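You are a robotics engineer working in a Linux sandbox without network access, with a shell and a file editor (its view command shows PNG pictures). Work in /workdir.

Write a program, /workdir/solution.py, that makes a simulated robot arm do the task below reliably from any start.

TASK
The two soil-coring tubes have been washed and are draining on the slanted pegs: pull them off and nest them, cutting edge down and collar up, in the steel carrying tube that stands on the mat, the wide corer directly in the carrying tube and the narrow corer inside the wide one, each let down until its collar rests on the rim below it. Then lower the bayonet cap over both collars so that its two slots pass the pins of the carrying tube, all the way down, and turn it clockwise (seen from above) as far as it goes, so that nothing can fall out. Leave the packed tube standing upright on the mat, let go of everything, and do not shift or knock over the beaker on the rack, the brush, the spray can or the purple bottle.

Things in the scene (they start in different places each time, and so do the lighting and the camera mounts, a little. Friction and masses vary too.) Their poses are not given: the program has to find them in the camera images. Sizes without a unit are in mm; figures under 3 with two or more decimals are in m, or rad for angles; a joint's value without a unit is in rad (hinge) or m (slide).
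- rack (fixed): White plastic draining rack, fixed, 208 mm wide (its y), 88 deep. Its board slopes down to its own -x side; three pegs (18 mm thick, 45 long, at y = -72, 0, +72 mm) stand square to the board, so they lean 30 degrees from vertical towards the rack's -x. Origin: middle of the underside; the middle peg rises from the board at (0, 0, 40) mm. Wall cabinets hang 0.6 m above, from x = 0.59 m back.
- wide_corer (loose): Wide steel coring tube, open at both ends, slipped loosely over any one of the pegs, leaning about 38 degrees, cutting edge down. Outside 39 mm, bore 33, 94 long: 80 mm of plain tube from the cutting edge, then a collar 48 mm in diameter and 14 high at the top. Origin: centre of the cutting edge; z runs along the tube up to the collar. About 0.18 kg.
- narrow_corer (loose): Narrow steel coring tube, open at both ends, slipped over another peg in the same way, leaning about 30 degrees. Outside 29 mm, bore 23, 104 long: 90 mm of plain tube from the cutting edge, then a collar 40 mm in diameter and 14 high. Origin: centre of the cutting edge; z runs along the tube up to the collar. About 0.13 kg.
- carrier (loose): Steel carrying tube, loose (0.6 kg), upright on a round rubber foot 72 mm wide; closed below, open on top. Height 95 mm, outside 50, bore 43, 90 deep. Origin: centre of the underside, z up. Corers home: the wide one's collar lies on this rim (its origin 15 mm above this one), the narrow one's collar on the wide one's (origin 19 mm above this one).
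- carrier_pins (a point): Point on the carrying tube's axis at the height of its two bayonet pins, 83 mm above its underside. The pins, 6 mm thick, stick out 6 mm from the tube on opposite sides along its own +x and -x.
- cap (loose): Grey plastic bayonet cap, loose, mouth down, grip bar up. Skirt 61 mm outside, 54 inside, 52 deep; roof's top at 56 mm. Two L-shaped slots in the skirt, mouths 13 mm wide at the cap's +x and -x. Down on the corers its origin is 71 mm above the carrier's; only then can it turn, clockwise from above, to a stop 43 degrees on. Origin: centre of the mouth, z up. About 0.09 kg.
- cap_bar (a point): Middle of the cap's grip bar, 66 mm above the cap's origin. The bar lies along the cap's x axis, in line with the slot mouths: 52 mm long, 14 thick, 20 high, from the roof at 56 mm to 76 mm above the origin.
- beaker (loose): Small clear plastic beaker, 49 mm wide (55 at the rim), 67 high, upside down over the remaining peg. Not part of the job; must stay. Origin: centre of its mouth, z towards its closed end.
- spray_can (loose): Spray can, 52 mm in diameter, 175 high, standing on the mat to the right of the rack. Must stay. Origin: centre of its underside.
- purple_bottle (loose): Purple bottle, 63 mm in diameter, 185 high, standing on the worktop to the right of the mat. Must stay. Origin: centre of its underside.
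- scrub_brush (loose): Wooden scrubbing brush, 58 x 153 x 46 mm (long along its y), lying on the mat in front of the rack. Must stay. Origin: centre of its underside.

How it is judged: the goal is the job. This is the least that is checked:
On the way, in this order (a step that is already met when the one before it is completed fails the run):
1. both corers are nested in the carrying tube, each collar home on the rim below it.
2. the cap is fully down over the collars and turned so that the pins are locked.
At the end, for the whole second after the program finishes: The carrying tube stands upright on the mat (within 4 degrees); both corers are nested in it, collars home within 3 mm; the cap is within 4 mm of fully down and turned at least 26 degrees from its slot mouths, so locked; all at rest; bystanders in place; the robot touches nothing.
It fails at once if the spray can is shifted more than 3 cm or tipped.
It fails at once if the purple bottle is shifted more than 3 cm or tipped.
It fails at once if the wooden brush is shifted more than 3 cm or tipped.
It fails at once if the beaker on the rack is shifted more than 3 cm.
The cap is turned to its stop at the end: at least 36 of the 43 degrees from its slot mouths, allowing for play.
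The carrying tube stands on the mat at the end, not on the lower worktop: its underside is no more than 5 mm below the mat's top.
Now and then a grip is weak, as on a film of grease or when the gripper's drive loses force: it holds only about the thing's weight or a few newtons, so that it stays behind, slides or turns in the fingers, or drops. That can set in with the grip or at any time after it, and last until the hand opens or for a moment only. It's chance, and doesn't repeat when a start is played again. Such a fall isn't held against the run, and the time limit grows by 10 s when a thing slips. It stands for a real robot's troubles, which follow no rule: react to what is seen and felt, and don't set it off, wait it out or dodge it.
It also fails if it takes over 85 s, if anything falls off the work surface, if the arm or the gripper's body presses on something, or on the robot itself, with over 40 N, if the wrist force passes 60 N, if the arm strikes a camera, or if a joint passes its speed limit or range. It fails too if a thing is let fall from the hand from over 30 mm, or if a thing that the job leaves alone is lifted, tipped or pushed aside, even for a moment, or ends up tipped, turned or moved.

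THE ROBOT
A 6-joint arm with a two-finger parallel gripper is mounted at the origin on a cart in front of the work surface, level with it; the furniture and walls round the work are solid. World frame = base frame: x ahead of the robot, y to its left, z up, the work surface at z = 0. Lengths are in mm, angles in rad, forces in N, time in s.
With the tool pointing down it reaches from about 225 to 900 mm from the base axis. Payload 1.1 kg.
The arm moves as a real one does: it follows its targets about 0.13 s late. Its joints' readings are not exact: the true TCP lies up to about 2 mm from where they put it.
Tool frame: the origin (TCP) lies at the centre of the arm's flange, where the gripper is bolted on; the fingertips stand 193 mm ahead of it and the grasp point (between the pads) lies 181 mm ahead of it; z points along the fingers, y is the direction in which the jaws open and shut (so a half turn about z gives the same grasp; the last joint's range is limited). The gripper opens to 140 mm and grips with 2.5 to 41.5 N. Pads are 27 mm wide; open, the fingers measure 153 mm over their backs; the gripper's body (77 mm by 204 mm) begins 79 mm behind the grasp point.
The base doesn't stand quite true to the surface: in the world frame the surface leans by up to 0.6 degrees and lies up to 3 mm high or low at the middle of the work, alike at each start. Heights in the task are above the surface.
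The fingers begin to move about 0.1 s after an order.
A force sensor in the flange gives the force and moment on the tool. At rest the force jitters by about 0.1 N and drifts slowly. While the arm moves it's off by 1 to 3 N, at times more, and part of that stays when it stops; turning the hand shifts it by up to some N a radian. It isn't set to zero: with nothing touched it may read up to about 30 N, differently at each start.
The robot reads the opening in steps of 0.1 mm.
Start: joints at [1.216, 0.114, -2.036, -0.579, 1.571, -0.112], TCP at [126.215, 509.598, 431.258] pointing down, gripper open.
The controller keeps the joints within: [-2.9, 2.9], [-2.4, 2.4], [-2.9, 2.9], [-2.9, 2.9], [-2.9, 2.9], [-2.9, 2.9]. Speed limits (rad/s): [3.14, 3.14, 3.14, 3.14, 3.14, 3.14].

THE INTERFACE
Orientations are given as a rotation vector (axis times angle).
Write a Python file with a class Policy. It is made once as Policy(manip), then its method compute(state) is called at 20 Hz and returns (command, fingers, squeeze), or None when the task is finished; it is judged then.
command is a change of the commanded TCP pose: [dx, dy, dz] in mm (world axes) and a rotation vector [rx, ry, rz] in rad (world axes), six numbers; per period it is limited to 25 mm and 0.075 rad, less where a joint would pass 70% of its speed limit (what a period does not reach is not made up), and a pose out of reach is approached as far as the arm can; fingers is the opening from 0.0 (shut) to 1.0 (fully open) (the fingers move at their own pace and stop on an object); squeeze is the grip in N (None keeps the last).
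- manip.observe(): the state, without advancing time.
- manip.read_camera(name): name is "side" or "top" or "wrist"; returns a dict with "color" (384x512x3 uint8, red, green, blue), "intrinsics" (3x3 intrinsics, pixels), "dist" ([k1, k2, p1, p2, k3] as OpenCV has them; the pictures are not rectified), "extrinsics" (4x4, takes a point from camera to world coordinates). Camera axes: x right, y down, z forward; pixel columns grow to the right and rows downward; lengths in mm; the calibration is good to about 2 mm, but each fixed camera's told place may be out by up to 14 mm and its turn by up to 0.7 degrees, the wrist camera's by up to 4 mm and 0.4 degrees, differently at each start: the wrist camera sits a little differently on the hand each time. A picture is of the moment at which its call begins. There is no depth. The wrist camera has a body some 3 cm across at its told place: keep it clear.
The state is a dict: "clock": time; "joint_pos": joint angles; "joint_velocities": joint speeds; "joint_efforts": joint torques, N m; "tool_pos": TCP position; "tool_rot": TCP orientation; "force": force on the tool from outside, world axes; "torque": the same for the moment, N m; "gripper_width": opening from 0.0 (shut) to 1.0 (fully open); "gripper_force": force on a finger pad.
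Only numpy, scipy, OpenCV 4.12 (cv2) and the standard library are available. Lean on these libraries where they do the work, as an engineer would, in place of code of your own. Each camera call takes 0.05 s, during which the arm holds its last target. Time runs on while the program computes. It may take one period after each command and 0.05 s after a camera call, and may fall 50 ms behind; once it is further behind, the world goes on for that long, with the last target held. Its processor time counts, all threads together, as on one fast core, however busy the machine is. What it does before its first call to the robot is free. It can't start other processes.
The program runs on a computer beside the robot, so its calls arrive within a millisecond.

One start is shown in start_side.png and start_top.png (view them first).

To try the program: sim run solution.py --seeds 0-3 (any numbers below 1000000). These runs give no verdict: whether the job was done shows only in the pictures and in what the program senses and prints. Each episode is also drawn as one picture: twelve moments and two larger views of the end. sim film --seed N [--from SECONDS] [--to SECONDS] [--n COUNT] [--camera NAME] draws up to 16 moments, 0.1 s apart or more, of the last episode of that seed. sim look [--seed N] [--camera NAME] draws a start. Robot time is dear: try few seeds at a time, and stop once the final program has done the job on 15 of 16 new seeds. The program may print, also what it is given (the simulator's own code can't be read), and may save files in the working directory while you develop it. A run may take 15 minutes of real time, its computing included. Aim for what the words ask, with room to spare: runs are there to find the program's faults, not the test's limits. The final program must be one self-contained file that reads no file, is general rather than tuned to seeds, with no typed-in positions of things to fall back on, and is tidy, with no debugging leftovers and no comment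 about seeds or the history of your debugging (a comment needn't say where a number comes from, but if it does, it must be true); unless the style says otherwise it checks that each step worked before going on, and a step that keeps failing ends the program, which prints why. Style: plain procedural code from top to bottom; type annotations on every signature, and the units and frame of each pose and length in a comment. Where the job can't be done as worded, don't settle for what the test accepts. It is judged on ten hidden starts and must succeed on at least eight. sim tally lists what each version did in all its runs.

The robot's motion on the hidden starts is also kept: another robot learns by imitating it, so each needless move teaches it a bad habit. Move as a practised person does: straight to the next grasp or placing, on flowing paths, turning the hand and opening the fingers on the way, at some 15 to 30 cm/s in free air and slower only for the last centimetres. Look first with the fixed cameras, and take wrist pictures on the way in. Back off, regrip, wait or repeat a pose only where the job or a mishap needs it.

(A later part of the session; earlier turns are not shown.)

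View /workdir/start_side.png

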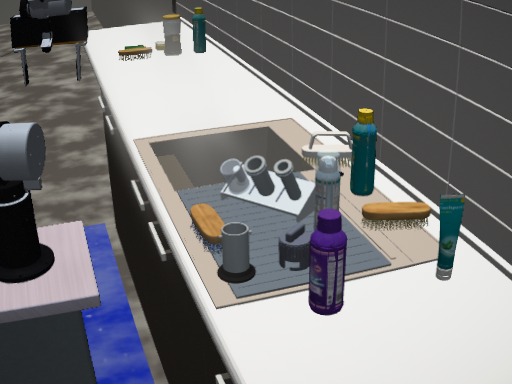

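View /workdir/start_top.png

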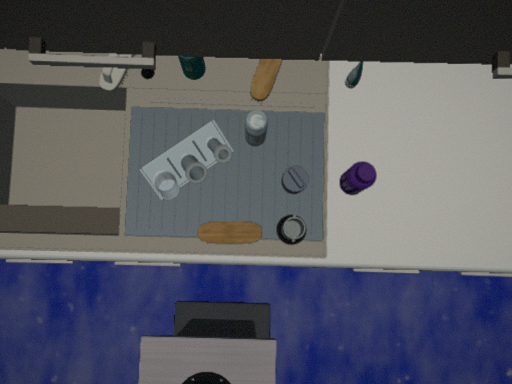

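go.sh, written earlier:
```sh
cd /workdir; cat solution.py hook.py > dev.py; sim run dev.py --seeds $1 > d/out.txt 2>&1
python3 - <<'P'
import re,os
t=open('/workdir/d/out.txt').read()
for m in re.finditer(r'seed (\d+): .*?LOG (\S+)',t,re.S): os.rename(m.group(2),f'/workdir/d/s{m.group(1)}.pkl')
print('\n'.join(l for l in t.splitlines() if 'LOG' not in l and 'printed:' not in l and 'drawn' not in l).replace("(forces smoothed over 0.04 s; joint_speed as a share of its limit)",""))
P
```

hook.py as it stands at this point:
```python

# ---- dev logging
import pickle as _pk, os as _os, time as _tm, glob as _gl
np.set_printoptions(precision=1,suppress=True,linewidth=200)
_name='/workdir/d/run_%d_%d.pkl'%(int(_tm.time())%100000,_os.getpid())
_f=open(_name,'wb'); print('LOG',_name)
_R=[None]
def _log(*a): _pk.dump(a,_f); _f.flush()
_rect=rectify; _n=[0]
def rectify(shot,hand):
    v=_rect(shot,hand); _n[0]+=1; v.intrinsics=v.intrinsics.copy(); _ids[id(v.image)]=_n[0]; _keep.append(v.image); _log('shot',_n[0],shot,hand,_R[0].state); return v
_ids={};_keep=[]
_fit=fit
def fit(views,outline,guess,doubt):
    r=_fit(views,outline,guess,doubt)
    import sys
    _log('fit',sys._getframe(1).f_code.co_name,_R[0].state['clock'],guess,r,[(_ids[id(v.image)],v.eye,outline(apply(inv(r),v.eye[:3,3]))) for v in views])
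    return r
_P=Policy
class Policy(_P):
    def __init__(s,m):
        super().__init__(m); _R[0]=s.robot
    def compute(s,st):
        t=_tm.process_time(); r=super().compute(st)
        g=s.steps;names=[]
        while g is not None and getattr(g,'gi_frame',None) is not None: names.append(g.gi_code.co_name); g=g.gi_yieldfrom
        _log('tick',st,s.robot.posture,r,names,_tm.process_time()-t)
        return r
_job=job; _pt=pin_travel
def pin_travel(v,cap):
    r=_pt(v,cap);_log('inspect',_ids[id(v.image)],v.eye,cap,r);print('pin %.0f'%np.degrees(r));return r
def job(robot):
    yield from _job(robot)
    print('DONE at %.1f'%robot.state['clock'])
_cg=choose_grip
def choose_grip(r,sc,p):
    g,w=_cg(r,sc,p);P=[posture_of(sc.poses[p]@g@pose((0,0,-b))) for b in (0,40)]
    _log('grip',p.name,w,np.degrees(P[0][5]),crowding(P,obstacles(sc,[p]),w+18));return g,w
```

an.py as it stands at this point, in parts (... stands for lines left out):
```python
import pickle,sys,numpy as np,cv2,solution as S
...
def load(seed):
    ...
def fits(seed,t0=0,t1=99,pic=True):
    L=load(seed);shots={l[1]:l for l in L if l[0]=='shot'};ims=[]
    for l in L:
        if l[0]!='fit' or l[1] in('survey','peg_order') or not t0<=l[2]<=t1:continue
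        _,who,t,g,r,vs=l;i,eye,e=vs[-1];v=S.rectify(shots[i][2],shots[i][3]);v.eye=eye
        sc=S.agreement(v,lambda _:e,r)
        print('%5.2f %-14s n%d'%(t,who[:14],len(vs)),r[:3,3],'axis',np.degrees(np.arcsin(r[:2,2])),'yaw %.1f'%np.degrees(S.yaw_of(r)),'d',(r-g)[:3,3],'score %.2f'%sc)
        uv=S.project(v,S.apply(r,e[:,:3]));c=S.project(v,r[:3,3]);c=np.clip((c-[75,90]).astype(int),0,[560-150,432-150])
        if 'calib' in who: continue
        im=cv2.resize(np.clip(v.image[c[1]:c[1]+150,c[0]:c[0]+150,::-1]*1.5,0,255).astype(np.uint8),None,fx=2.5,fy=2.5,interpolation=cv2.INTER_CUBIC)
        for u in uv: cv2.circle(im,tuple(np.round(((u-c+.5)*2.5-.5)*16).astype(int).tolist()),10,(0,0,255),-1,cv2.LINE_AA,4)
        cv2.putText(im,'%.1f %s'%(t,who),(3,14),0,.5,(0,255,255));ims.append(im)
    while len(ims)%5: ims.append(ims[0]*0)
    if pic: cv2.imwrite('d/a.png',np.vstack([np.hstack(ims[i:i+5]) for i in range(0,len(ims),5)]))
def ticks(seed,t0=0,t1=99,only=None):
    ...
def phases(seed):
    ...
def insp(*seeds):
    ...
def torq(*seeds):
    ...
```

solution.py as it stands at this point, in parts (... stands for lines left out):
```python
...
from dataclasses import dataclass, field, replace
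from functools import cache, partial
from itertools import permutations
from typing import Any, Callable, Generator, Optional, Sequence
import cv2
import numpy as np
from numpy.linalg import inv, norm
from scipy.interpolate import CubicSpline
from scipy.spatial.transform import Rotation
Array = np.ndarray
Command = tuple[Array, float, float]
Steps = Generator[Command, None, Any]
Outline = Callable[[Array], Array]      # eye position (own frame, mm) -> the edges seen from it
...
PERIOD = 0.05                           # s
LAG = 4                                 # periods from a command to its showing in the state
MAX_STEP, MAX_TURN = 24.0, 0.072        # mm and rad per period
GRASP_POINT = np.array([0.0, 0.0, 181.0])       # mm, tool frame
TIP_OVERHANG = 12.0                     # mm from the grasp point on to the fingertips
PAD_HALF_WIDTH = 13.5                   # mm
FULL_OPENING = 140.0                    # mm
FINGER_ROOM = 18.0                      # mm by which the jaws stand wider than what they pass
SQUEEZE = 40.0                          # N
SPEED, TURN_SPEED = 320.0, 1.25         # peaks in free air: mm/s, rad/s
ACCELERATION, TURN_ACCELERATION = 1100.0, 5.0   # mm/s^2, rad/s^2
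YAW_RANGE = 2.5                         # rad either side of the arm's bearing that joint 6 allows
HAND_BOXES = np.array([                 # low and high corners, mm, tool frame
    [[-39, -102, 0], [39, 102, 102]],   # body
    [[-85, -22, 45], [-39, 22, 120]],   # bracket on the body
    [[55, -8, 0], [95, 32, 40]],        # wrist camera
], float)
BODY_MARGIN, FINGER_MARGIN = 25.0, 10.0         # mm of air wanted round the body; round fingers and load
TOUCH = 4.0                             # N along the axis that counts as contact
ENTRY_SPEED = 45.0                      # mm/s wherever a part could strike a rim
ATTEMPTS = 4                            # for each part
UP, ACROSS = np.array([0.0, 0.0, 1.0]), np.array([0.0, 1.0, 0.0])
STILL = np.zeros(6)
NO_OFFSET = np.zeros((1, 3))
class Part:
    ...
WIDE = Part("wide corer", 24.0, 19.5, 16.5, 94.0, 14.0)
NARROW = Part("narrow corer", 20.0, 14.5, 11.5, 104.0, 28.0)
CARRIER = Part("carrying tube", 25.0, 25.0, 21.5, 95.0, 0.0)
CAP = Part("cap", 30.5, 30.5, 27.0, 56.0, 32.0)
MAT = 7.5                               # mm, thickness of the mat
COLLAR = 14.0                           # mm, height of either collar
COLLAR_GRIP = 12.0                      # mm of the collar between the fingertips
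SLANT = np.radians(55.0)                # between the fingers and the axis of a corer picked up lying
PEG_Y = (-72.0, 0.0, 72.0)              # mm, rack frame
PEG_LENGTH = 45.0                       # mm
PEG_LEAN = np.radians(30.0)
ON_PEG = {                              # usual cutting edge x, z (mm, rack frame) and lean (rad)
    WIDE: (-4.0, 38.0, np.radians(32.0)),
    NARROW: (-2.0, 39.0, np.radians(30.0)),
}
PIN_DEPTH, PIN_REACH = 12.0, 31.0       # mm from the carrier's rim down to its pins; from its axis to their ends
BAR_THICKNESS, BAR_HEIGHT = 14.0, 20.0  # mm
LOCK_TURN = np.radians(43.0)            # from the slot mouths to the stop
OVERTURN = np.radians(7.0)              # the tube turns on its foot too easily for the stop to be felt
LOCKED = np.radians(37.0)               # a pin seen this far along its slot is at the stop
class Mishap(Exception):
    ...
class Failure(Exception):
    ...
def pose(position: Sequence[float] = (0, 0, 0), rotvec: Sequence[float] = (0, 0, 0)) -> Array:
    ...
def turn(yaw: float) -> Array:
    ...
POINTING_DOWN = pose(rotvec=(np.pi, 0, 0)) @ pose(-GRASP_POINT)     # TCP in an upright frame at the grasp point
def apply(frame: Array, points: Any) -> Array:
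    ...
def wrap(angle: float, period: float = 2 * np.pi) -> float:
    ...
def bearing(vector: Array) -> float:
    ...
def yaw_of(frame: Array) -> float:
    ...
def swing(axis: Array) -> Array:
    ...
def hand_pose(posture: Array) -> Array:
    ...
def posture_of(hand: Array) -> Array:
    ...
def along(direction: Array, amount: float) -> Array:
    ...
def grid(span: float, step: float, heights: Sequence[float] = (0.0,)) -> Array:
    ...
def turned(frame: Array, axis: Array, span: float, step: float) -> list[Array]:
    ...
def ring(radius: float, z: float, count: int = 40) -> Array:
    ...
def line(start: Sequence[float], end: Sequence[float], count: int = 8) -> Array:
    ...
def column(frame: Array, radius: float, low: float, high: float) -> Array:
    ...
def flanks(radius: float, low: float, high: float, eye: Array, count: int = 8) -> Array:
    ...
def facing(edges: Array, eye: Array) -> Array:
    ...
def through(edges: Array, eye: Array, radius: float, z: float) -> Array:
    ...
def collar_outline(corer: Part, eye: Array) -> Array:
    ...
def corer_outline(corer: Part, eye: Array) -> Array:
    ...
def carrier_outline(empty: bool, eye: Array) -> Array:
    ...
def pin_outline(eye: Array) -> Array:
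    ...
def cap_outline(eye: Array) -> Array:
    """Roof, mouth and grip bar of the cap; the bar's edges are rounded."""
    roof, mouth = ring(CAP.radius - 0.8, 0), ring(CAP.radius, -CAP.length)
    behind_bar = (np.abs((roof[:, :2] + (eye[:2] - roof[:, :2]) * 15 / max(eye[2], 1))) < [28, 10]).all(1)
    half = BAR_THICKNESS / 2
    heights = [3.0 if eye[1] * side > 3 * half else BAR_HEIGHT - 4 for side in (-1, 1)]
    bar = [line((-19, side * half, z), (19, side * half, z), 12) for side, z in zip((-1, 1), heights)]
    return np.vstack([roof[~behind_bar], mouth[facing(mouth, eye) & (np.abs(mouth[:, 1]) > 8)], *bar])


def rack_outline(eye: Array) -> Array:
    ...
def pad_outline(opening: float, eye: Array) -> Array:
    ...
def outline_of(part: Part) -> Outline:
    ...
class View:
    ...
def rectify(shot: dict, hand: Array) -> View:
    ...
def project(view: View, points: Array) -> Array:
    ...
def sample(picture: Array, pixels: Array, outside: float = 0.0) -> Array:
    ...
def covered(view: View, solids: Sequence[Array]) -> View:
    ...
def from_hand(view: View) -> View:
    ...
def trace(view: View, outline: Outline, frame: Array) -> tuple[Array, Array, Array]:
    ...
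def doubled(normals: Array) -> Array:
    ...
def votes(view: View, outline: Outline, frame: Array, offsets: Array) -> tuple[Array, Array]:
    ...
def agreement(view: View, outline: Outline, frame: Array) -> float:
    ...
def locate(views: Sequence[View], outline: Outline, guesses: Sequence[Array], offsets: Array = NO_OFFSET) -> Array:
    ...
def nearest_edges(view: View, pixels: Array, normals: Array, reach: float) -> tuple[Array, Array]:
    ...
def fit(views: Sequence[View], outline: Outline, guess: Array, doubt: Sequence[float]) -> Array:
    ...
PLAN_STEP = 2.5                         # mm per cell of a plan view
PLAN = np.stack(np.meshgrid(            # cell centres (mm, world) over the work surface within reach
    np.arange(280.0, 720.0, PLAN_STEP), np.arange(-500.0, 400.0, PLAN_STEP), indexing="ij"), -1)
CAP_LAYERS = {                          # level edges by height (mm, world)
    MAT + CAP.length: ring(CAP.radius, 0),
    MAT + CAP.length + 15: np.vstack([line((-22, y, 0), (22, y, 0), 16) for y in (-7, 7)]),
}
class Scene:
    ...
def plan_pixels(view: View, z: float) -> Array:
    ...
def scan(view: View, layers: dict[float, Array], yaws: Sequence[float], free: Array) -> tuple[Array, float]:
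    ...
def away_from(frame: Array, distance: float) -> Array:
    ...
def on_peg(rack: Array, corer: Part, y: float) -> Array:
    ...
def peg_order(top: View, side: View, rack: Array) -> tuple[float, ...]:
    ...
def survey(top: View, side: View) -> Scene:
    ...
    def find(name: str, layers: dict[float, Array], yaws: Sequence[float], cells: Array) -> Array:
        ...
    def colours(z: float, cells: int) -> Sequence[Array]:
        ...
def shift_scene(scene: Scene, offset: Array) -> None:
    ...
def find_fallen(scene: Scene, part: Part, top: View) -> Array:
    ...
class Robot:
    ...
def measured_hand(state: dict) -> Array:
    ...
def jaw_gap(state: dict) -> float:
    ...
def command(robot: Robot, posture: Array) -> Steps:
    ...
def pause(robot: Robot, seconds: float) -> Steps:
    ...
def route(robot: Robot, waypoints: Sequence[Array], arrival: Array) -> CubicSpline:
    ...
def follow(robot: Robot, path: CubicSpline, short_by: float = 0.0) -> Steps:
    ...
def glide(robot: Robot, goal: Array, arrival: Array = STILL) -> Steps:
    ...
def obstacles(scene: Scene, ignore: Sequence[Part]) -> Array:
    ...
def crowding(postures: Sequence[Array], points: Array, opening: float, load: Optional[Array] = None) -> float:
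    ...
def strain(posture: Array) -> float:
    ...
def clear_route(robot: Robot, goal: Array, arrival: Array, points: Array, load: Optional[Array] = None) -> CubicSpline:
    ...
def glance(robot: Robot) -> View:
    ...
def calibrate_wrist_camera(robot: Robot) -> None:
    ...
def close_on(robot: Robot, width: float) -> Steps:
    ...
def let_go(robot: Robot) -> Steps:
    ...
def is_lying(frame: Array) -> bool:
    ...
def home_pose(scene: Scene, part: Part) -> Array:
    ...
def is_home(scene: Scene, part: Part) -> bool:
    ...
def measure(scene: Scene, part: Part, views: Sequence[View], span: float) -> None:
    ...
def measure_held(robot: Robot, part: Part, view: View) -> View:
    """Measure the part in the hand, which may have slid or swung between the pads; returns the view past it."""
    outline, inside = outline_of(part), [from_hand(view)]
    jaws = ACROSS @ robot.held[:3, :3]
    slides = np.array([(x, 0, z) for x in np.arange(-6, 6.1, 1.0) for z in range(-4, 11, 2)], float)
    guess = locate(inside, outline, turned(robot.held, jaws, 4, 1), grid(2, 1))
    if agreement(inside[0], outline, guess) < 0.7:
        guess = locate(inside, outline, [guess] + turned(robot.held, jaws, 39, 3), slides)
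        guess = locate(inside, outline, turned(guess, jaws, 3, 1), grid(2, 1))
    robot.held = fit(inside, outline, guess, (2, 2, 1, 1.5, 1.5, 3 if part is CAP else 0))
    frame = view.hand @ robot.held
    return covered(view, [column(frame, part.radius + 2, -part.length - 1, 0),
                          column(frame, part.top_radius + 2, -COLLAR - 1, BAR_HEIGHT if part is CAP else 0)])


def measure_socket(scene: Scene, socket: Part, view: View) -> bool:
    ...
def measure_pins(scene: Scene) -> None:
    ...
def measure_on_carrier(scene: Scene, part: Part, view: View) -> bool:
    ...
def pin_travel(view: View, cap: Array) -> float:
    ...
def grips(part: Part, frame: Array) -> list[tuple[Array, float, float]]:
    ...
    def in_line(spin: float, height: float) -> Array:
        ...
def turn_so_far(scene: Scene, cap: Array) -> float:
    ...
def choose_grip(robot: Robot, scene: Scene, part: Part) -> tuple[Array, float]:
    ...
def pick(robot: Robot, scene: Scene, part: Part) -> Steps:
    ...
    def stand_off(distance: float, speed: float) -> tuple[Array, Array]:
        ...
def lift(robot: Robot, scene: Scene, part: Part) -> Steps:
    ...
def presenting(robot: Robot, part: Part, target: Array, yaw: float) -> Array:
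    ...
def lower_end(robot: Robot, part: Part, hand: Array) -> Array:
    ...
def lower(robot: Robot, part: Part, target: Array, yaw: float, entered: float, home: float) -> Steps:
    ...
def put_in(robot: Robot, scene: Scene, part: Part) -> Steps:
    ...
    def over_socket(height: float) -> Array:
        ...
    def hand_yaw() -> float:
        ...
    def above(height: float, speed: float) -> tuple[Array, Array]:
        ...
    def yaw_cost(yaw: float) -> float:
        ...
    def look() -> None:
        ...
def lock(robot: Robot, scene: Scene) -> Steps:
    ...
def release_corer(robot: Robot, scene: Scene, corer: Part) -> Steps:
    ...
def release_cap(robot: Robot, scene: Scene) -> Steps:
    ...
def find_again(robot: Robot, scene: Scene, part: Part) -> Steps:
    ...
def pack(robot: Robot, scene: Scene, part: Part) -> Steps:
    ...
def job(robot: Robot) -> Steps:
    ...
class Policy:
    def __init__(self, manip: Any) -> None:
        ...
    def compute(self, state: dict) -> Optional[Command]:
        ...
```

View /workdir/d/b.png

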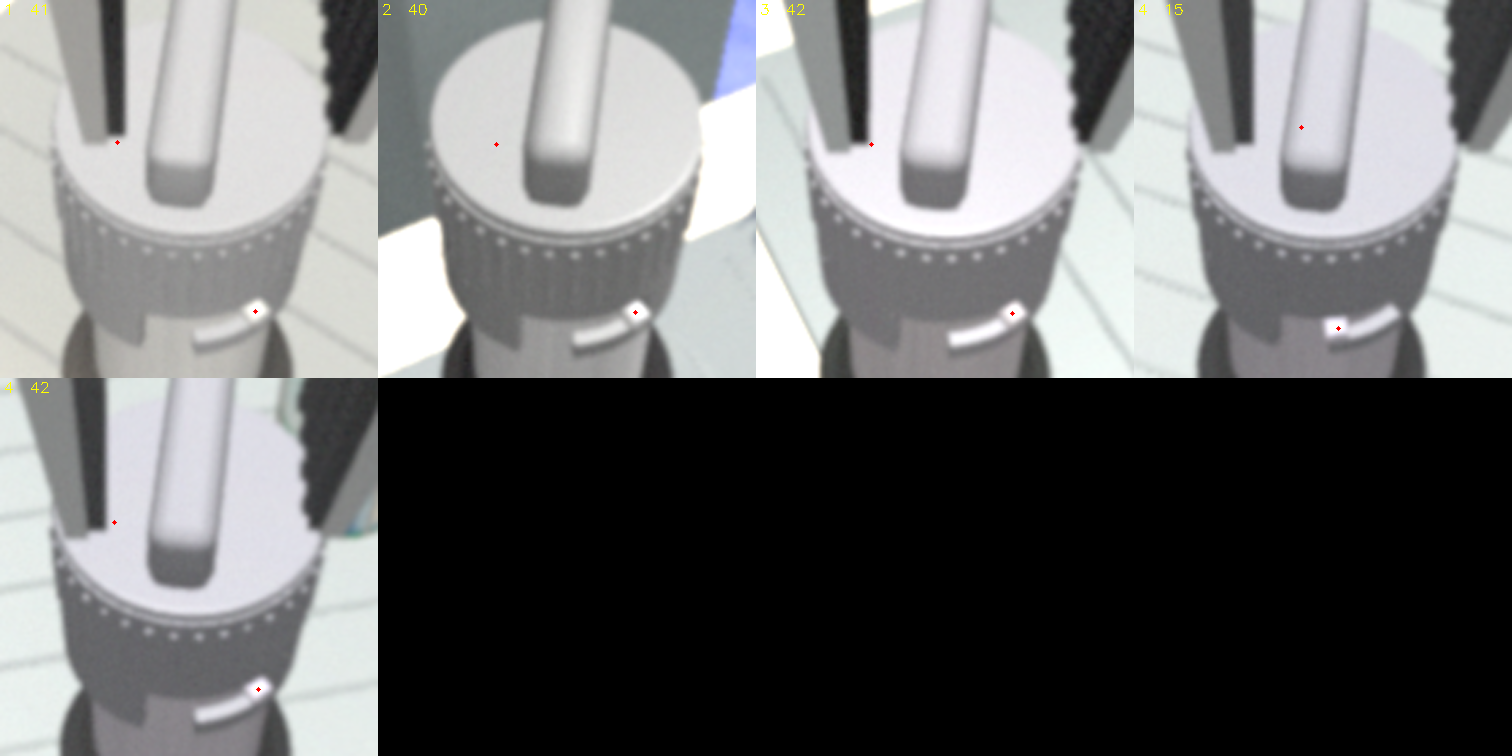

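```bash
cd /workdir; python3 an.py phases 4; python3 an.py fits 4 0 99 0;  python3 an.py ticks 4 19.8 24 | cut -c1-125
```

```text
 0.00 job/pack/pick/follow 901 ms [126.2 508.5 249.6] [-0.1  0.  76. ] w 140.0
 4.12 job/pack/pick/glide/follow 42 ms [516.  -36.2 208. ] [ 18.6 -25.8  -9.3] w 66.0
 4.97 job/pack/pick/close_on/pause 0 ms [569.6  -8.5 124.3] [ 18.4 -23.9  -9.1] w 66.0
 5.28 job/pack/lift/glide/follow 1 ms [569.1  -8.8 125.3] [ 18.4 -23.9  -9.1] w 46.7
 5.72 job/pack/put_in/follow 32 ms [540.8 -35.5 188.8] [ 17.9 -23.2  -8.6] w 46.7
 6.38 job/pack/put_in/glide/follow 36 ms [ 537.6 -170.1  241.4] [ 2.  -3.3  4.4] w 46.7
 6.92 job/pack/put_in/lower 32 ms [ 537.7 -188.2  217.6] [-0.1 -0.4  5.9] w 46.7
 8.82 job/pack/release_corer/let_go/pause 0 ms [ 536.7 -188.3  117. ] [-0.1 -0.4  5.9] w 46.7
 8.97 job/pack/release_corer/glide/follow 2 ms [ 536.7 -188.3  118. ] [-0.1 -0.4  5.9] w 51.6
 9.47 job/pack/pick/follow 40 ms [ 534.5 -184.4  200.3] [ 0.2 -0.8  5.9] w 64.7
10.88 job/pack/pick/glide/follow 30 ms [457.4  87.8 194.5] [ 17.6 -24.2   5.7] w 58.1
11.57 job/pack/pick/close_on/pause 0 ms [484.7 107.5 135. ] [ 17.9 -23.7   5.8] w 58.1
11.88 job/pack/lift/glide/follow 0 ms [484.3 107.1 136. ] [ 17.9 -23.7   5.8] w 38.8
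12.32 job/pack/put_in/follow 34 ms [457.   81.8 199.6] [ 17.7 -23.4   5.8] w 38.8
13.47 job/pack/put_in/glide/follow 34 ms [ 533.2 -176.7  267.1] [ 0.7 -1.5  5.8] w 38.8
13.97 job/pack/put_in/lower 41 ms [ 537.9 -188.8  239.9] [-0.2 -0.2  5.8] w 38.8
15.88 job/pack/release_corer/let_go/pause 0 ms [ 536.9 -189.   130. ] [-0.2 -0.2  5.8] w 38.8
16.02 job/pack/release_corer/glide/follow 1 ms [ 536.9 -189.   131.1] [-0.2 -0.2  5.8] w 43.5
16.52 job/pack/pick/follow 66 ms [ 533.  -188.   211.3] [-0.1 -0.2  6.2] w 56.7
17.52 job/pack/pick/glide/follow 31 ms [ 415.9 -164.9  143.5] [-0.   0.  16.9] w 32.0
18.27 job/pack/pick/close_on/pause 0 ms [ 410.1 -169.4   79.4] [-0.  -0.  12.4] w 32.0
18.57 job/pack/lift/glide/follow 1 ms [ 410.1 -169.4   80.5] [-0.  -0.  12.4] w 13.9
19.07 job/pack/put_in/follow 29 ms [ 414.  -169.9  162.2] [-0.  -0.  11.2] w 13.9
19.73 job/pack/put_in/glide/follow 32 ms [ 520.  -185.2  230.4] [ -0.4  -1.2 -21. ] w 13.9
20.27 job/pack/put_in/lower 28 ms [ 537.2 -187.3  208.5] [ -0.8  -2.7 -26.1] w 13.9
21.82 job/pack/lock 0 ms [ 536.6 -187.1  153. ] [ -1.   -3.2 -26.2] w 13.9
23.23 job/pack/lock/pause 0 ms [ 536.9 -186.8  153. ] [ -3.   -1.3 -76. ] w 13.9
23.32 job/pack/release_cap/let_go/pause 0 ms [ 536.9 -186.8  153. ] [ -3.   -1.3 -76. ] w 13.9
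23.48 job/pack/release_cap/glide/follow 1 ms [ 536.9 -186.8  154.1] [ -3.   -1.3 -76. ] w 18.6
24.48 job/pack/release_cap/pause 0 ms [ 552.2 -224.3  201.9] [ 15.9   6.5 -67.8] w 31.8
24.57 job/pack/find_again/glide/follow 52 ms [ 552.6 -225.2  204.9] [ 15.9   6.5 -67.8] w 31.8
24.77 job/pack/find_again/pause 0 ms [ 552.8 -225.7  206.7] [ 15.9   6.5 -67.8] w 31.8
25.07 job/pack/pick/follow 58 ms [ 552.  -223.8  209.6] [ 15.1   6.2 -68.2] w 31.8
25.82 job/pack/pick/glide/follow 29 ms [ 536.6 -187.5  219.3] [ -0.   -0.  -76.2] w 32.0
26.57 job/pack/pick/close_on/pause 0 ms [ 536.7 -187.7  149.5] [ -0.    0.  -75.9] w 32.0
26.88 job/pack/lock 0 ms [ 536.7 -187.7  149.5] [ -0.    0.  -76.2] w 13.9
27.88 job/pack/lock/pause 0 ms [ 536.4 -187.9  149.5] [   0.     0.  -110.5] w 13.9
27.98 job/pack/release_cap/let_go/pause 0 ms [ 536.4 -187.9  149.5] [   0.     0.  -110.5] w 13.9
28.12 job/pack/release_cap/glide/follow 0 ms [ 536.4 -187.9  150.6] [   0.     0.  -110.5] w 18.6
29.12 job/pack/release_cap/pause 0 ms [ 528.  -226.4  197.8] [  16.8   -3.5 -101.8] w 31.8
29.23  54 ms [ 528.  -226.4  197.8] [  16.8   -3.5 -101.8] w 31.8
 0.00 calibrate_wris n1 [1.  0.7 3. ] axis [-0. -0.] yaw -0.2 d [ 0.  -0.3 -1. ] score 0.97
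 4.17 measure        n1 [568.8  -9.4 125.6] axis [-23.5 -17.8] yaw 35.6 d [-0.2 -0.1  0.4] score 0.85
 4.67 measure        n2 [569.6  -8.5 124.3] axis [-23.5 -17.9] yaw 35.6 d [-0.2  1.  -1.3] score 0.81
 5.78 measure_held   n1 [  0.1  -0.1 182.3] axis [ 1. -0.] yaw -45.0 d [-0.   0.5 -0.2] score 0.89
 6.42 measure_held   n1 [ -0.2  -0.1 182.8] axis [0.7 0. ] yaw -45.0 d [-0.3  0.1  0.5] score 0.92
 6.42 measure_socket n1 [ 536.1 -187.7  102.9] axis [0. 0.] yaw 0.0 d [0.2 0.1 0.4] score 0.81
 6.97 measure_held   n1 [ -0.3  -0.1 182.9] axis [0.4 0.1] yaw -45.0 d [-0.1 -0.   0. ] score 0.87
 6.97 measure_socket n1 [ 537.4 -188.1  102.9] axis [0. 0.] yaw 0.0 d [-0.7 -0.5 -0. ] score 0.46
 9.53 measure_on_car n1 [ 537.9 -188.3  116.2] axis [0. 0.] yaw 0.0 d [ 0.5 -0.2 -0.7] score 0.79
 9.53 measure_socket n1 [ 538.1 -187.8  102.8] axis [0. 0.] yaw 0.0 d [-0.3 -0.6 -0. ] score 0.93
10.93 measure        n1 [484.6 107.2 135.3] axis [-23.3 -17.4] yaw 35.6 d [-0.1 -0.3 -1.3] score 0.83
11.28 measure        n2 [484.7 107.5 135. ] axis [-23.3 -17.4] yaw 35.6 d [ 0.2  0.3 -0.3] score 0.89
12.38 measure_held   n1 [ -0.7  -0.1 181.9] axis [0.5 0.1] yaw -30.0 d [ 0.5 -0.2 -0.4] score 0.91
13.53 measure_held   n1 [ -0.8  -0.  181.5] axis [0.2 0.2] yaw -30.0 d [-0.1  0.1 -0.5] score 0.93
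13.53 measure_socket n1 [ 536.2 -189.1  116.1] axis [0. 0.] yaw 0.0 d [ 0.2  0.3 -0.1] score 0.70
14.03 measure_held   n1 [ -0.8  -0.  181.6] axis [0.1 0.2] yaw -30.0 d [ 0.  -0.   0.1] score 0.85
14.03 measure_socket n1 [ 537.1 -188.9  116.1] axis [0. 0.] yaw 0.0 d [-0.   0.2 -0. ] score 0.46
16.57 measure_on_car n1 [ 537.3 -189.2  130.4] axis [0. 0.] yaw 0.0 d [-0.8  0.  -0.4] score 0.81
16.57 measure_socket n1 [ 538.  -187.8  102.8] axis [0. 0.] yaw 0.0 d [-0.1 -0.  -0. ] score 0.94
16.57 measure_pins   n2 [ 537.2 -187.9  102.8] axis [0. 0.] yaw -26.4 d [ 0.2 -0.1 -0. ] score 0.94
17.57 measure        n1 [ 409.8 -169.4   64.1] axis [0. 0.] yaw 12.5 d [0.4 0.3 0.6] score 0.84
17.98 measure        n2 [ 410.1 -169.4   64.4] axis [0. 0.] yaw 12.4 d [0.4 0.1 0.3] score 0.79
19.12 measure_held   n1 [ -0.2   0.  197.2] axis [ 1.4 -0.1] yaw 0.0 d [-0.3  0.2 -0.6] score 0.69
19.77 measure_held   n1 [ -0.3   0.1 197.3] axis [ 1.7 -0.3] yaw 0.0 d [-0.   0.1  0.1] score 0.67
19.77 measure_socket n1 [ 533.  -192.8  102.8] axis [0. 0.] yaw -26.4 d [0. 0. 0.] score 0.00
20.32 measure_held   n1 [ -0.4   0.1 197.1] axis [ 3.3 -0.5] yaw 0.4 d [-0.1  0.  -0.2] score 0.62
20.32 measure_socket n1 [ 537.4 -187.3  102.8] axis [0. 0.] yaw -26.4 d [-0.6  1.5  0. ] score 0.48
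24.62 measure_on_car n1 [ 536.6 -187.4  134.7] axis [0. 0.] yaw -75.5 d [ 0.7 -0.  -0.1] score 0.76
25.12 measure_on_car n1 [ 536.6 -187.4  134.9] axis [0. 0.] yaw -76.2 d [-0.8 -0.1  0. ] score 0.73
25.88 measure        n1 [ 536.6 -187.8  134.6] axis [0. 0.] yaw -75.9 d [-0.   0.7 -0.2] score 0.76
26.23 measure        n2 [ 536.7 -187.7  134.5] axis [0. 0.] yaw -75.9 d [ 0.1  0.1 -0.1] score 0.73
29.27 measure_on_car n1 [ 537.3 -187.6  134.8] axis [0. 0.] yaw -109.4 d [-0.1 -0.3 -0.1] score 0.74
19.82 [ 500.4 -183.1  226.1] [ -0.5  -1.2 -14.9] cmd- [26.1 -3.   5.4] F [-16.2   2.   -4.8] M [ 5.2 40.9 -9.9] w 13.9 g 40 p
19.88 [ 506.7 -183.9  228. ] [ -0.5  -1.2 -17.2] cmd- [24.8 -2.9  3.6] F [-16.1   1.9  -6.5] M [10.  52.3 -8.8] w 13.9 g 40 p
19.93 [ 514.1 -184.9  229.9] [ -0.5  -1.2 -19.5] cmd- [21.1 -2.4  1. ] F [-15.5   2.3  -6.2] M [ 9.3 46.2 -8.2] w 13.9 g 40 p
19.98 [ 521.4 -186.   231.5] [ -0.5  -1.4 -21.6] cmd- [15.9 -1.6 -2.4] F [-15.3   1.3  -5.6] M [ 6.7 40.9 -7.5] w 13.9 g 40 p
20.02 [ 527.5 -187.   232.1] [ -0.6  -1.5 -23.3] cmd- [10.4 -0.7 -5.7] F [-14.4   2.1  -6.1] M [ 6.7 40.2 -6.7] w 13.9 g 40 p
20.07 [ 531.7 -187.5  231.7] [ -0.6  -1.6 -24.6] cmd- [ 6.1 -0.2 -9. ] F [-15.4   1.8  -5.1] M [ 5.7 40.9 -7. ] w 13.9 g 40 p
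20.12 [ 534.3 -187.8  230.1] [ -0.5  -1.6 -25.4] cmd- [  3.5   0.1 -12.1] F [-15.7   2.6  -6.2] M [ 7.4 43.9 -6.6] w 13.9 g 4
20.18 [ 536.  -188.   227.8] [ -0.6  -1.6 -25.9] cmd- [  1.9   0.3 -14.2] F [-15.5   2.3  -5.4] M [ 9.4 48.2 -7. ] w 13.9 g 4
20.23 [ 537.3 -188.3  225.3] [ -0.6  -1.8 -26.2] cmd- [  0.5   0.6 -14.6] F [-14.6   2.5  -5.7] M [ 7.3 42.8 -6.1] w 13.9 g 4
20.27 [ 537.9 -188.3  221.7] [ -0.6  -1.8 -26.3] cmd- [ -0.8   1.  -13.2] F [-15.6   2.2  -4.9] M [ 7.  44.7 -6.6] w 13.9 g 4
20.38 [ 537.6 -187.8  213.7] [ -0.5  -1.6 -26.4] cmd- [-0.6  0.7 -7.5] F [-15.5   1.8  -6.9] M [ 8.  46.9 -4.7] w 13.9 g 40 p
20.43 [ 537.7 -187.7  211.5] [ -0.6  -1.9 -26.4] cmd- [-0.8  0.6 -7.6] F [-14.8   1.6  -6.5] M [ 6.2 45.4 -5.6] w 13.9 g 40 p
20.48 [ 537.9 -187.5  210. ] [ -0.8  -2.5 -26.3] cmd- [-1.   0.3 -8.3] F [-16.    2.6  -5.5] M [ 7.5 45.8 -5.8] w 13.9 g 40 p
20.52 [ 537.5 -187.   208. ] [ -0.9  -2.9 -26.2] cmd- [-0.7 -0.2 -8.5] F [-15.8   2.1  -6. ] M [ 8.8 50.1 -6.8] w 13.9 g 40 p
20.57 [ 537.1 -186.7  205.8] [ -0.9  -3.  -26.1] cmd- [-0.3 -0.6 -8.5] F [-16.    1.8  -5.8] M [ 8.2 51.4 -5.9] w 13.9 g 40 p
20.62 [ 537.1 -186.6  203.6] [ -1.   -3.1 -26.1] cmd- [-0.3 -0.8 -8.6] F [-15.9   2.1  -5.9] M [ 9.2 51.1 -5.7] w 13.9 g 40 p
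20.68 [ 537.2 -186.6  201.4] [ -1.   -3.2 -26. ] cmd- [-0.5 -0.8 -8.7] F [-16.4   2.1  -5.6] M [ 8.9 50.2 -5.9] w 13.9 g 40 p
20.73 [ 537.4 -186.7  199.2] [ -1.   -3.2 -26. ] cmd- [-0.8 -0.8 -8.7] F [-16.3   1.9  -5.8] M [ 8.5 49.7 -6.1] w 13.9 g 40 p
20.77 [ 537.4 -186.7  196.9] [ -1.   -3.3 -26. ] cmd- [-1.  -0.8 -8.7] F [-15.9   2.2  -6. ] M [ 8.  50.  -5.7] w 13.9 g 40 p
20.82 [ 537.4 -186.7  194.6] [ -1.   -3.3 -26. ] cmd- [-1.1 -0.9 -8.6] F [-15.9   1.9  -5.7] M [ 7.5 50.  -5.8] w 13.9 g 40 p
20.88 [ 537.4 -186.7  192.3] [ -1.   -3.3 -26. ] cmd- [-1.  -0.9 -8.6] F [-15.9   2.3  -5.9] M [ 7.4 50.1 -5.8] w 13.9 g 40 p
20.93 [ 537.2 -186.8  190. ] [ -1.   -3.3 -26. ] cmd- [-1.  -0.8 -8.6] F [-16.3   1.8  -6.3] M [ 8.6 50.8 -7.7] w 13.9 g 40 p
20.98 [ 537.1 -187.   187.8] [ -1.   -3.3 -26. ] cmd- [-0.9 -0.7 -8.5] F [-16.2   1.9  -6.5] M [ 9.4 50.3 -6.5] w 13.9 g 40 p
21.02 [ 537.  -187.1  185.5] [ -1.   -3.3 -26. ] cmd- [-0.8 -0.5 -8.5] F [-17.1   2.4  -6. ] M [ 8.8 51.5 -6.8] w 13.9 g 40 p
21.07 [ 536.9 -187.2  183.3] [ -1.   -3.3 -26. ] cmd- [-0.7 -0.3 -8.6] F [-15.9   2.6  -6.1] M [ 8.5 51.6 -5.5] w 13.9 g 40 p
21.12 [ 536.8 -187.3  181. ] [ -1.   -3.3 -26. ] cmd- [-0.6 -0.2 -8.6] F [-16.6   2.7  -5.8] M [ 8.9 51.1 -6.1] w 13.9 g 40 p
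21.18 [ 536.8 -187.4  178.8] [ -1.   -3.3 -26. ] cmd- [-0.5 -0.1 -8.6] F [-16.1   3.   -5.9] M [ 8.1 50.5 -5.8] w 13.9 g 40 p
21.23 [ 536.8 -187.4  176.6] [ -1.   -3.3 -26. ] cmd- [-0.6 -0.  -8.7] F [-17.    2.9  -5.5] M [22.2 89.6 -5.7] w 13.9 g 40 p
21.27 [ 536.5 -187.3  174.1] [ -1.   -3.2 -26. ] cmd- [-0.2 -0.1 -8.4] F [-16.7   3.1  -6. ] M [11.1 60.8 -5.7] w 13.9 g 40 p
21.32 [ 536.5 -187.3  171.8] [ -1.   -3.2 -26. ] cmd- [-0.2 -0.1 -8.4] F [-16.    2.2  -6. ] M [13.  63.2 -6. ] w 13.9 g 40 p
21.38 [ 536.5 -187.3  169.6] [ -1.   -3.2 -26. ] cmd- [-0.2 -0.1 -8.4] F [-16.4   2.6  -5.5] M [14.1 64.4 -5.7] w 13.9 g 40 p
21.43 [ 536.6 -187.3  167.4] [ -1.   -3.2 -26. ] cmd- [-0.2 -0.  -9.4] F [-16.4   3.   -6. ] M [16.4 65.8 -6.2] w 13.9 g 40 p
21.48 [ 536.6 -187.3  165.1] [ -1.   -3.2 -26. ] cmd- [-0.2  0.  -9.5] F [-16.1   2.7  -5.5] M [18.4 69.8 -6.4] w 13.9 g 40 p
21.52 [ 536.7 -187.3  162.7] [ -1.   -3.2 -26. ] cmd- [-0.2  0.1 -9. ] F [-17.2   3.1  -5.8] M [24.  78.1 -5.7] w 13.9 g 40 p
21.57 [ 536.7 -187.3  160.1] [ -1.   -3.2 -26. ] cmd- [-0.2  0.1 -7.7] F [-17.8   2.4  -5.5] M [21.9 74.6 -5.5] w 13.9 g 40 p
21.62 [ 536.6 -187.3  157.5] [ -1.   -3.2 -26. ] cmd- [-0.1  0.1 -6.1] F [-16.3   2.5  -5.8] M [19.1 66.4 -5.7] w 13.9 g 40 p
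21.68 [ 536.6 -187.3  155.3] [ -1.   -3.2 -26. ] cmd- [-0.1  0.2 -4.9] F [-16.3   2.8  -5.7] M [18.2 63.9 -5.2] w 13.9 g 40 p
21.73 [ 536.7 -187.3  153.7] [ -1.   -3.2 -26.1] cmd- [-0.1  0.2 -4.1] F [-17.6   3.1  -3.4] M [26.7 79.9 -6.1] w 13.9 g 40 p
21.77 [ 537.4 -187.6  153.5] [ -1.1  -3.4 -26.1] cmd- [-0.8  0.5 -0.5] F [-20.    4.5   3.5] M [ 58.7 152.   -3.5] w 13.9 g 4
21.82 [ 538.  -187.9  153.5] [ -1.1  -3.5 -26.1] cmd- [-1.4  0.8 -0.5] F [-19.2   4.    3.7] M [ 53.5 141.5  -4.2] w 13.9 g 4
21.88 [ 538.1 -188.   153.5] [ -1.1  -3.5 -26.1] cmd- [-1.5  0.9 -0.5] F [-18.9   3.7   2.4] M [ 49.1 133.7  -4.7] w 13.9 g 4
21.93 [ 537.9 -187.9  153.6] [ -1.1  -3.5 -26.1] cmd- [-1.3  0.8 -0.6] F [-17.8   3.1  -1. ] M [27.3 92.5 -5. ] w 13.9 g 40 p
21.98 [ 537.6 -187.8  153.7] [ -1.1  -3.4 -26.4] cmd- [-1.1  0.7 -0.7] F [-16.5   2.2  -2.3] M [ 9.5 64.8 -5. ] w 13.9 g 40 p
22.02 [ 537.5 -187.8  153.7] [ -1.1  -3.4 -26.9] cmd- [-0.9  0.7 -0.7] F [-15.6   3.   -2.9] M [ 5.  47.4 -5.3] w 13.9 g 40 p
22.07 [ 537.3 -187.9  153.7] [ -1.1  -3.4 -27.6] cmd- [-0.7  0.8 -0.7] F [-15.5   1.9  -2.8] M [ 1.2 45.9 -5.7] w 13.9 g 40 p
22.12 [ 537.2 -188.   153.7] [ -1.2  -3.3 -28.7] cmd- [-0.6  1.  -0.7] F [-15.9   1.8  -3.5] M [-2.9 52.6 -5.8] w 13.9 g 40 p
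22.18 [ 537.1 -188.1  153.7] [ -1.3  -3.3 -29.9] cmd- [-0.5  1.1 -0.7] F [-15.7   1.9  -3.4] M [-3.7 59.4 -4.2] w 13.9 g 40 p
22.23 [ 537.  -188.1  153.7] [ -1.4  -3.2 -31.5] cmd- [-0.4  1.1 -0.7] F [-15.3   2.5  -3.6] M [-1.6 59.6 -5. ] w 13.9 g 40 p
22.27 [ 537.  -188.1  153.7] [ -1.5  -3.2 -33.3] cmd- [-0.3  1.1 -0.7] F [-15.8   1.8  -4.2] M [-1.5 59.6 -4.5] w 13.9 g 40 p
22.32 [ 537.  -188.   153.7] [ -1.5  -3.1 -35.2] cmd- [-0.3  1.1 -0.7] F [-15.6   2.2  -3.6] M [ 5.8 54.7 -2.2] w 13.9 g 40 p
22.38 [ 536.9 -187.8  153.6] [ -1.6  -3.1 -37.4] cmd- [-0.3  0.8 -0.6] F [-14.3   2.4  -3.7] M [17.5 46.7  2.4] w 13.9 g 40 p
22.43 [ 536.9 -187.6  153.6] [ -1.7  -3.  -39.7] cmd- [-0.3  0.7 -0.6] F [-14.8   3.   -3.9] M [21.5 48.9  3.9] w 13.9 g 40 p
22.48 [ 536.9 -187.5  153.6] [ -1.8  -2.9 -42.1] cmd- [-0.2  0.6 -0.6] F [-15.5   3.4  -4.2] M [21.3 49.9  3.4] w 13.9 g 40 p
22.52 [ 536.8 -187.5  153.6] [ -2.   -2.8 -44.6] cmd- [-0.1  0.6 -0.6] F [-14.9   3.   -4.4] M [19.5 50.5  4.3] w 13.9 g 40 p
22.57 [ 536.8 -187.4  153.6] [ -2.1  -2.7 -47.2] cmd- [-0.1  0.6 -0.7] F [-14.4   2.3  -4.6] M [18.4 48.7  5.3] w 13.9 g 40 p
22.62 [ 536.8 -187.4  153.7] [ -2.2  -2.6 -49.8] cmd- [-0.   0.5 -0.7] F [-14.8   2.9  -3.8] M [20.1 46.9  5. ] w 13.9 g 40 p
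22.68 [ 536.7 -187.3  153.7] [ -2.3  -2.5 -52.4] cmd- [ 0.1  0.5 -0.7] F [-14.    2.3  -5. ] M [20.4 44.8  6. ] w 13.9 g 40 p
22.73 [ 536.7 -187.2  153.7] [ -2.4  -2.4 -55.1] cmd- [ 0.1  0.4 -0.7] F [-14.7   2.7  -4.4] M [20.9 43.9  5.4] w 13.9 g 40 p
22.77 [ 536.6 -187.2  153.7] [ -2.5  -2.3 -57.7] cmd- [ 0.2  0.4 -0.7] F [-14.8   3.3  -4.2] M [21.4 42.6  5.6] w 13.9 g 40 p
22.82 [ 536.6 -187.1  153.7] [ -2.6  -2.2 -60.2] cmd- [ 0.2  0.3 -0.7] F [-15.2   2.6  -5.2] M [21.5 40.9  7.1] w 13.9 g 40 p
22.88 [ 536.6 -187.1  153.7] [ -2.7  -2.1 -62.6] cmd- [ 0.3  0.3 -0.7] F [-13.8   1.7  -5.2] M [21.7 42.   7.1] w 13.9 g 40 p
22.93 [ 536.6 -187.1  153.7] [ -2.8  -2.  -64.9] cmd- [ 0.3  0.3 -0.7] F [-13.8   1.8  -5.5] M [22.4 40.1  9. ] w 13.9 g 40 p
22.98 [ 536.6 -187.1  153.7] [ -2.8  -1.9 -67. ] cmd- [ 0.3  0.3 -0.7] F [-13.8   2.1  -5.1] M [21.8 40.4  8.4] w 13.9 g 40 p
23.02 [ 536.6 -187.1  153.7] [ -2.9  -1.8 -69. ] cmd- [ 0.3  0.3 -0.7] F [-13.4   3.2  -5. ] M [21.8 39.9 10.1] w 13.9 g 40 p
23.07 [ 536.6 -187.1  153.7] [ -3.   -1.7 -70.8] cmd- [ 0.2  0.3 -0.7] F [-14.4   2.3  -5.3] M [21.2 40.   9.3] w 13.9 g 40 p
23.12 [ 536.6 -187.1  153.7] [ -3.   -1.6 -72.3] cmd- [ 0.2  0.3 -0.7] F [-13.9   3.   -5.7] M [21.1 39.7  8.9] w 13.9 g 40 p
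23.18 [ 536.7 -187.1  153.7] [ -3.   -1.5 -73.6] cmd- [ 0.2  0.3 -0.7] F [-13.6   2.4  -5.4] M [20.1 38.4  9.7] w 13.9 g 40 p
23.23 [ 536.6 -187.1  153.7] [ -3.1  -1.5 -74.6] cmd- [ 0.2  0.3 -0.7] F [-13.6   2.6  -4.8] M [20.4 39.4 10.4] w 13.9 g 40 p
23.27 [ 536.6 -187.1  153.7] [ -3.1  -1.4 -75.3] cmd- [ 0.2  0.3 -0.7] F [-13.5   2.4  -4.9] M [20.  39.6 11.1] w 13.9 g 40 p
23.32 [ 536.7 -187.1  153.7] [ -3.1  -1.4 -75.7] cmd- [ 0.2  0.3 -0.7] F [-13.9   2.6  -5.2] M [20.5 38.8 11.2] w 13.9 g 40 p
23.38 [ 536.7 -187.1  153.7] [ -3.1  -1.4 -75.9] cmd- [ 0.1  0.3 -0.7] F [-13.9   2.2  -5. ] M [21. 38. 11.] w 13.9 g 40 pack
23.43 [ 536.8 -187.   153.7] [ -3.1  -1.4 -76. ] cmd- [ 0.1  0.2 -0.7] F [-13.8   2.2  -5.1] M [19.7 39.  11.8] w 13.9 g 40 p
23.48 [ 536.8 -187.1  153.7] [ -3.2  -1.3 -76. ] cmd- [0.1 0.4 0.3] F [-14.2   2.   -4.9] M [ 4.2 42.1  6.8] w 18.6 g 0 pack/
23.52 [ 536.9 -187.1  153.8] [ -3.2  -1.3 -76.1] cmd- [0.  0.3 3.3] F [-14.2   2.2  -5. ] M [ 4.4 41.8  6.6] w 26.4 g 0 pack/
23.57 [ 536.8 -187.   153.7] [ -3.1  -1.3 -76.1] cmd- [0.1 0.3 7.9] F [-13.8   1.7  -5.5] M [ 4.5 41.1  5.5] w 29.9 g 0 pack/
23.62 [ 536.6 -186.9  154. ] [ -3.1  -1.2 -76.1] cmd- [ 0.3  0.1 13.6] F [-14.1   2.   -5.5] M [ 5.  41.1  6. ] w 31.2 g 0 pa
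23.68 [ 536.3 -186.7  155.6] [ -3.1  -1.1 -76.1] cmd- [ 0.6 -0.1 18.8] F [-14.4   1.8  -6.1] M [ 5.6 42.7  6.8] w 31.7 g 0 pa
23.73 [ 536.2 -186.6  159.2] [ -3.   -1.1 -76.1] cmd- [ 0.7 -0.1 22.6] F [-13.3   1.8  -5.7] M [ 5.7 41.5  6.5] w 31.8 g 0 pa
23.77 [ 536.4 -186.7  164.6] [ -3.1  -1.1 -76.1] cmd- [ 0.7 -0.6 23.9] F [-13.3   1.9  -6. ] M [ 4.8 40.8  6.2] w 31.8 g 0 pa
23.82 [ 536.7 -186.8  171.4] [ -3.1  -1.2 -76.1] cmd- [ 1.  -2.1 22.6] F [-12.8   2.1  -4.8] M [ 6.7 39.8  6.5] w 31.8 g 0 pa
23.88 [ 537.  -186.8  178.6] [ -3.1  -1.2 -76. ] cmd- [ 1.7 -4.4 19.5] F [-13.8   2.   -4.7] M [ 5.7 43.6  4.4] w 31.8 g 0 pa
23.93 [ 537.6 -186.6  185.6] [ -2.8  -1.2 -75.8] cmd- [ 2.3 -7.6 15.5] F [-13.9   1.6  -6.3] M [ 9.  41.5  6.5] w 31.8 g 0 pa
23.98 [ 538.4 -187.3  191.7] [ -2.1  -1.  -75.4] cmd- [  3.  -10.5  11.5] F [-14.1   2.1  -5.7] M [ 7.4 43.3  7. ] w 31.8 g 0
```

```bash
cd /workdir; python3 - <<'E'
s=open('solution.py').read()
s=s.replace("""    return np.vstack([roof[~behind_bar], mouth[facing(mouth, eye) & (np.abs(mouth[:, 1]) > 8)], *bar])""",
"""    slotted = (np.degrees(np.arctan2(mouth[:, 1], mouth[:, 0])) + 15) % 180 < 66
    return np.vstack([roof[~behind_bar], mouth[facing(mouth, eye) & ~slotted], *bar])""").replace("ring(CAP.radius, -CAP.length)","ring(CAP.radius, -CAP.length, 60)").replace('"""Roof, mouth and grip bar of the cap; the bar\'s edges are rounded."""','"""Roof, mouth (but for the slots) and grip bar of the cap; the bar\'s edges are rounded."""')
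a=s.index("    slides = np.array");b=s.index("    frame = view.hand @ robot.held")
s=s[:a]+'''    guess = locate(inside, outline, turned(robot.held, jaws, 0 if part is CAP else 3, 1), grid(2, 1))
    doubt = (2, 2, 0.7, 0.2, 0.2, 2) if part is CAP else (2, 2, 1, 1.5, 1.5, 0)
    held = fit(inside, outline, guess, doubt)
    if agreement(inside[0], outline, held) < 0.85:
        slides = np.array([(x, 0, z) for x in range(-6, 7) for z in range(-4, 13, 2)], float)
        guess = locate(inside, outline, turned(robot.held, jaws, 39, 3), slides)
        moved = fit(inside, outline, locate(inside, outline, turned(guess, jaws, 3, 1), grid(1, 1)), doubt)
        if agreement(inside[0], outline, moved) > agreement(inside[0], outline, held) + 0.1:
            held = moved
    robot.held = held
'''+s[b:]
open('solution.py','w').write(s)
s=open('hook.py').read()
s=s.replace("for v in views])","for v in views],agreement(views[-1],outline,r))")
s+='''_mh=measure_held
def measure_held(r,p,v):
    a=r.held;o=_mh(r,p,v);b=r.held;d=np.degrees(np.arccos(min(a[:3,2]@b[:3,2],1)));e=norm((a-b)[:3,3])
    if d>2 or e>3.5: print('%.1f held %s moved %.1f deg %.1f mm'%(r.state['clock'],p.name,d,e),b[:3,3])
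    return o
'''
open('hook.py','w').write(s)
s=open('an.py').read()
s=s.replace("_,who,t,g,r,vs=l;","_,who,t,g,r,vs=l[:6];").replace("sc=S.agreement(v,lambda _:e,r)","sc=l[6]")
open('an.py','w').write(s)
E
bash go.sh 4-11; python3 an.py insp 4 5 6 7 8 9 10 11
```

View /workdir/d/b.png

```text
seed 4: ran (26.27 s, 0.82 s of it while the program computed)
  peaks : {'wrist_N': 7.12, 'joint_speed': 0.41}
    pin 41
    DONE at 24.9
seed 5: ran (18.26 s, 0.86 s of it while the program computed)
  peaks : {'wrist_N': 14.63, 'joint_speed': 0.39}
    wide corer: stopped 78 mm short of home, lining up again
    wide corer: stopped 78 mm short of home, lining up again
    wide corer: stopped 78 mm short of home, lining up again
    wide corer: stopped 78 mm short of home, lining up again
    wide corer: stopped 78 mm short of home, lining up again
    wide corer: stopped 78 mm short of home, lining up again
    stopped: the wide corer does not go in
seed 6: ran (40.53 s, 1.13 s of it while the program computed)
  peaks : {'wrist_N': 9.64, 'joint_speed': 0.44}
    pin 9
    cap: it has turned only 9 degrees
    pin 29
    cap: it has turned only 29 degrees
    pin 29
    cap: it has turned only 29 degrees
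    pin 29
    cap: it has turned only 29 degrees
    stopped: the cap could not be packed in 4 attempts
seed 7: ran (27.21 s, 0.71 s of it while the program computed)
  peaks : {'wrist_N': 10.73, 'joint_speed': 0.45}
    pin 43
    DONE at 25.9
seed 8: ran (27.16 s, 0.71 s of it while the program computed)
  peaks : {'wrist_N': 7.1, 'joint_speed': 0.37}
    6.6 held wide corer moved 3.2 deg 0.2 mm [  0.3   0.  181.1]
    pin 41
    DONE at 25.9
seed 9: ran (25.82 s, 0.78 s of it while the program computed)
  peaks : {'wrist_N': 6.62, 'joint_speed': 0.36}
    pin 41
    DONE at 24.5
seed 10: ran (24.06 s, 0.66 s of it while the program computed)
  peaks : {'wrist_N': 16.35, 'joint_speed': 0.42}
    narrow corer: stopped 90 mm short of home, lining up again
    narrow corer: stopped 90 mm short of home, lining up again
    16.5 held narrow corer moved 2.4 deg 0.4 mm [  0.7  -0.5 179.5]
    narrow corer: stopped 85 mm short of home, lining up again
    18.3 held narrow corer moved 2.1 deg 1.8 mm [  1.6  -0.4 177.9]
    narrow corer: stopped 92 mm short of home, lining up again
    narrow corer: stopped 91 mm short of home, lining up again
    21.5 held narrow corer moved 2.1 deg 0.2 mm [  0.5  -0.7 178.7]
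    narrow corer: stopped 91 mm short of home, lining up again
    stopped: the narrow corer does not go in
seed 11: ran (25.99 s, 0.44 s of it while the program computed)
  peaks : {'wrist_N': 15.34, 'joint_speed': 0.52}
    6.2 held wide corer moved 1.4 deg 5.3 mm [  1.1   0.1 178.4]
    13.0 held narrow corer moved 2.4 deg 0.7 mm [ -1.6   0.2 183.3]
    pin 43
    DONE at 24.7
8 run
```

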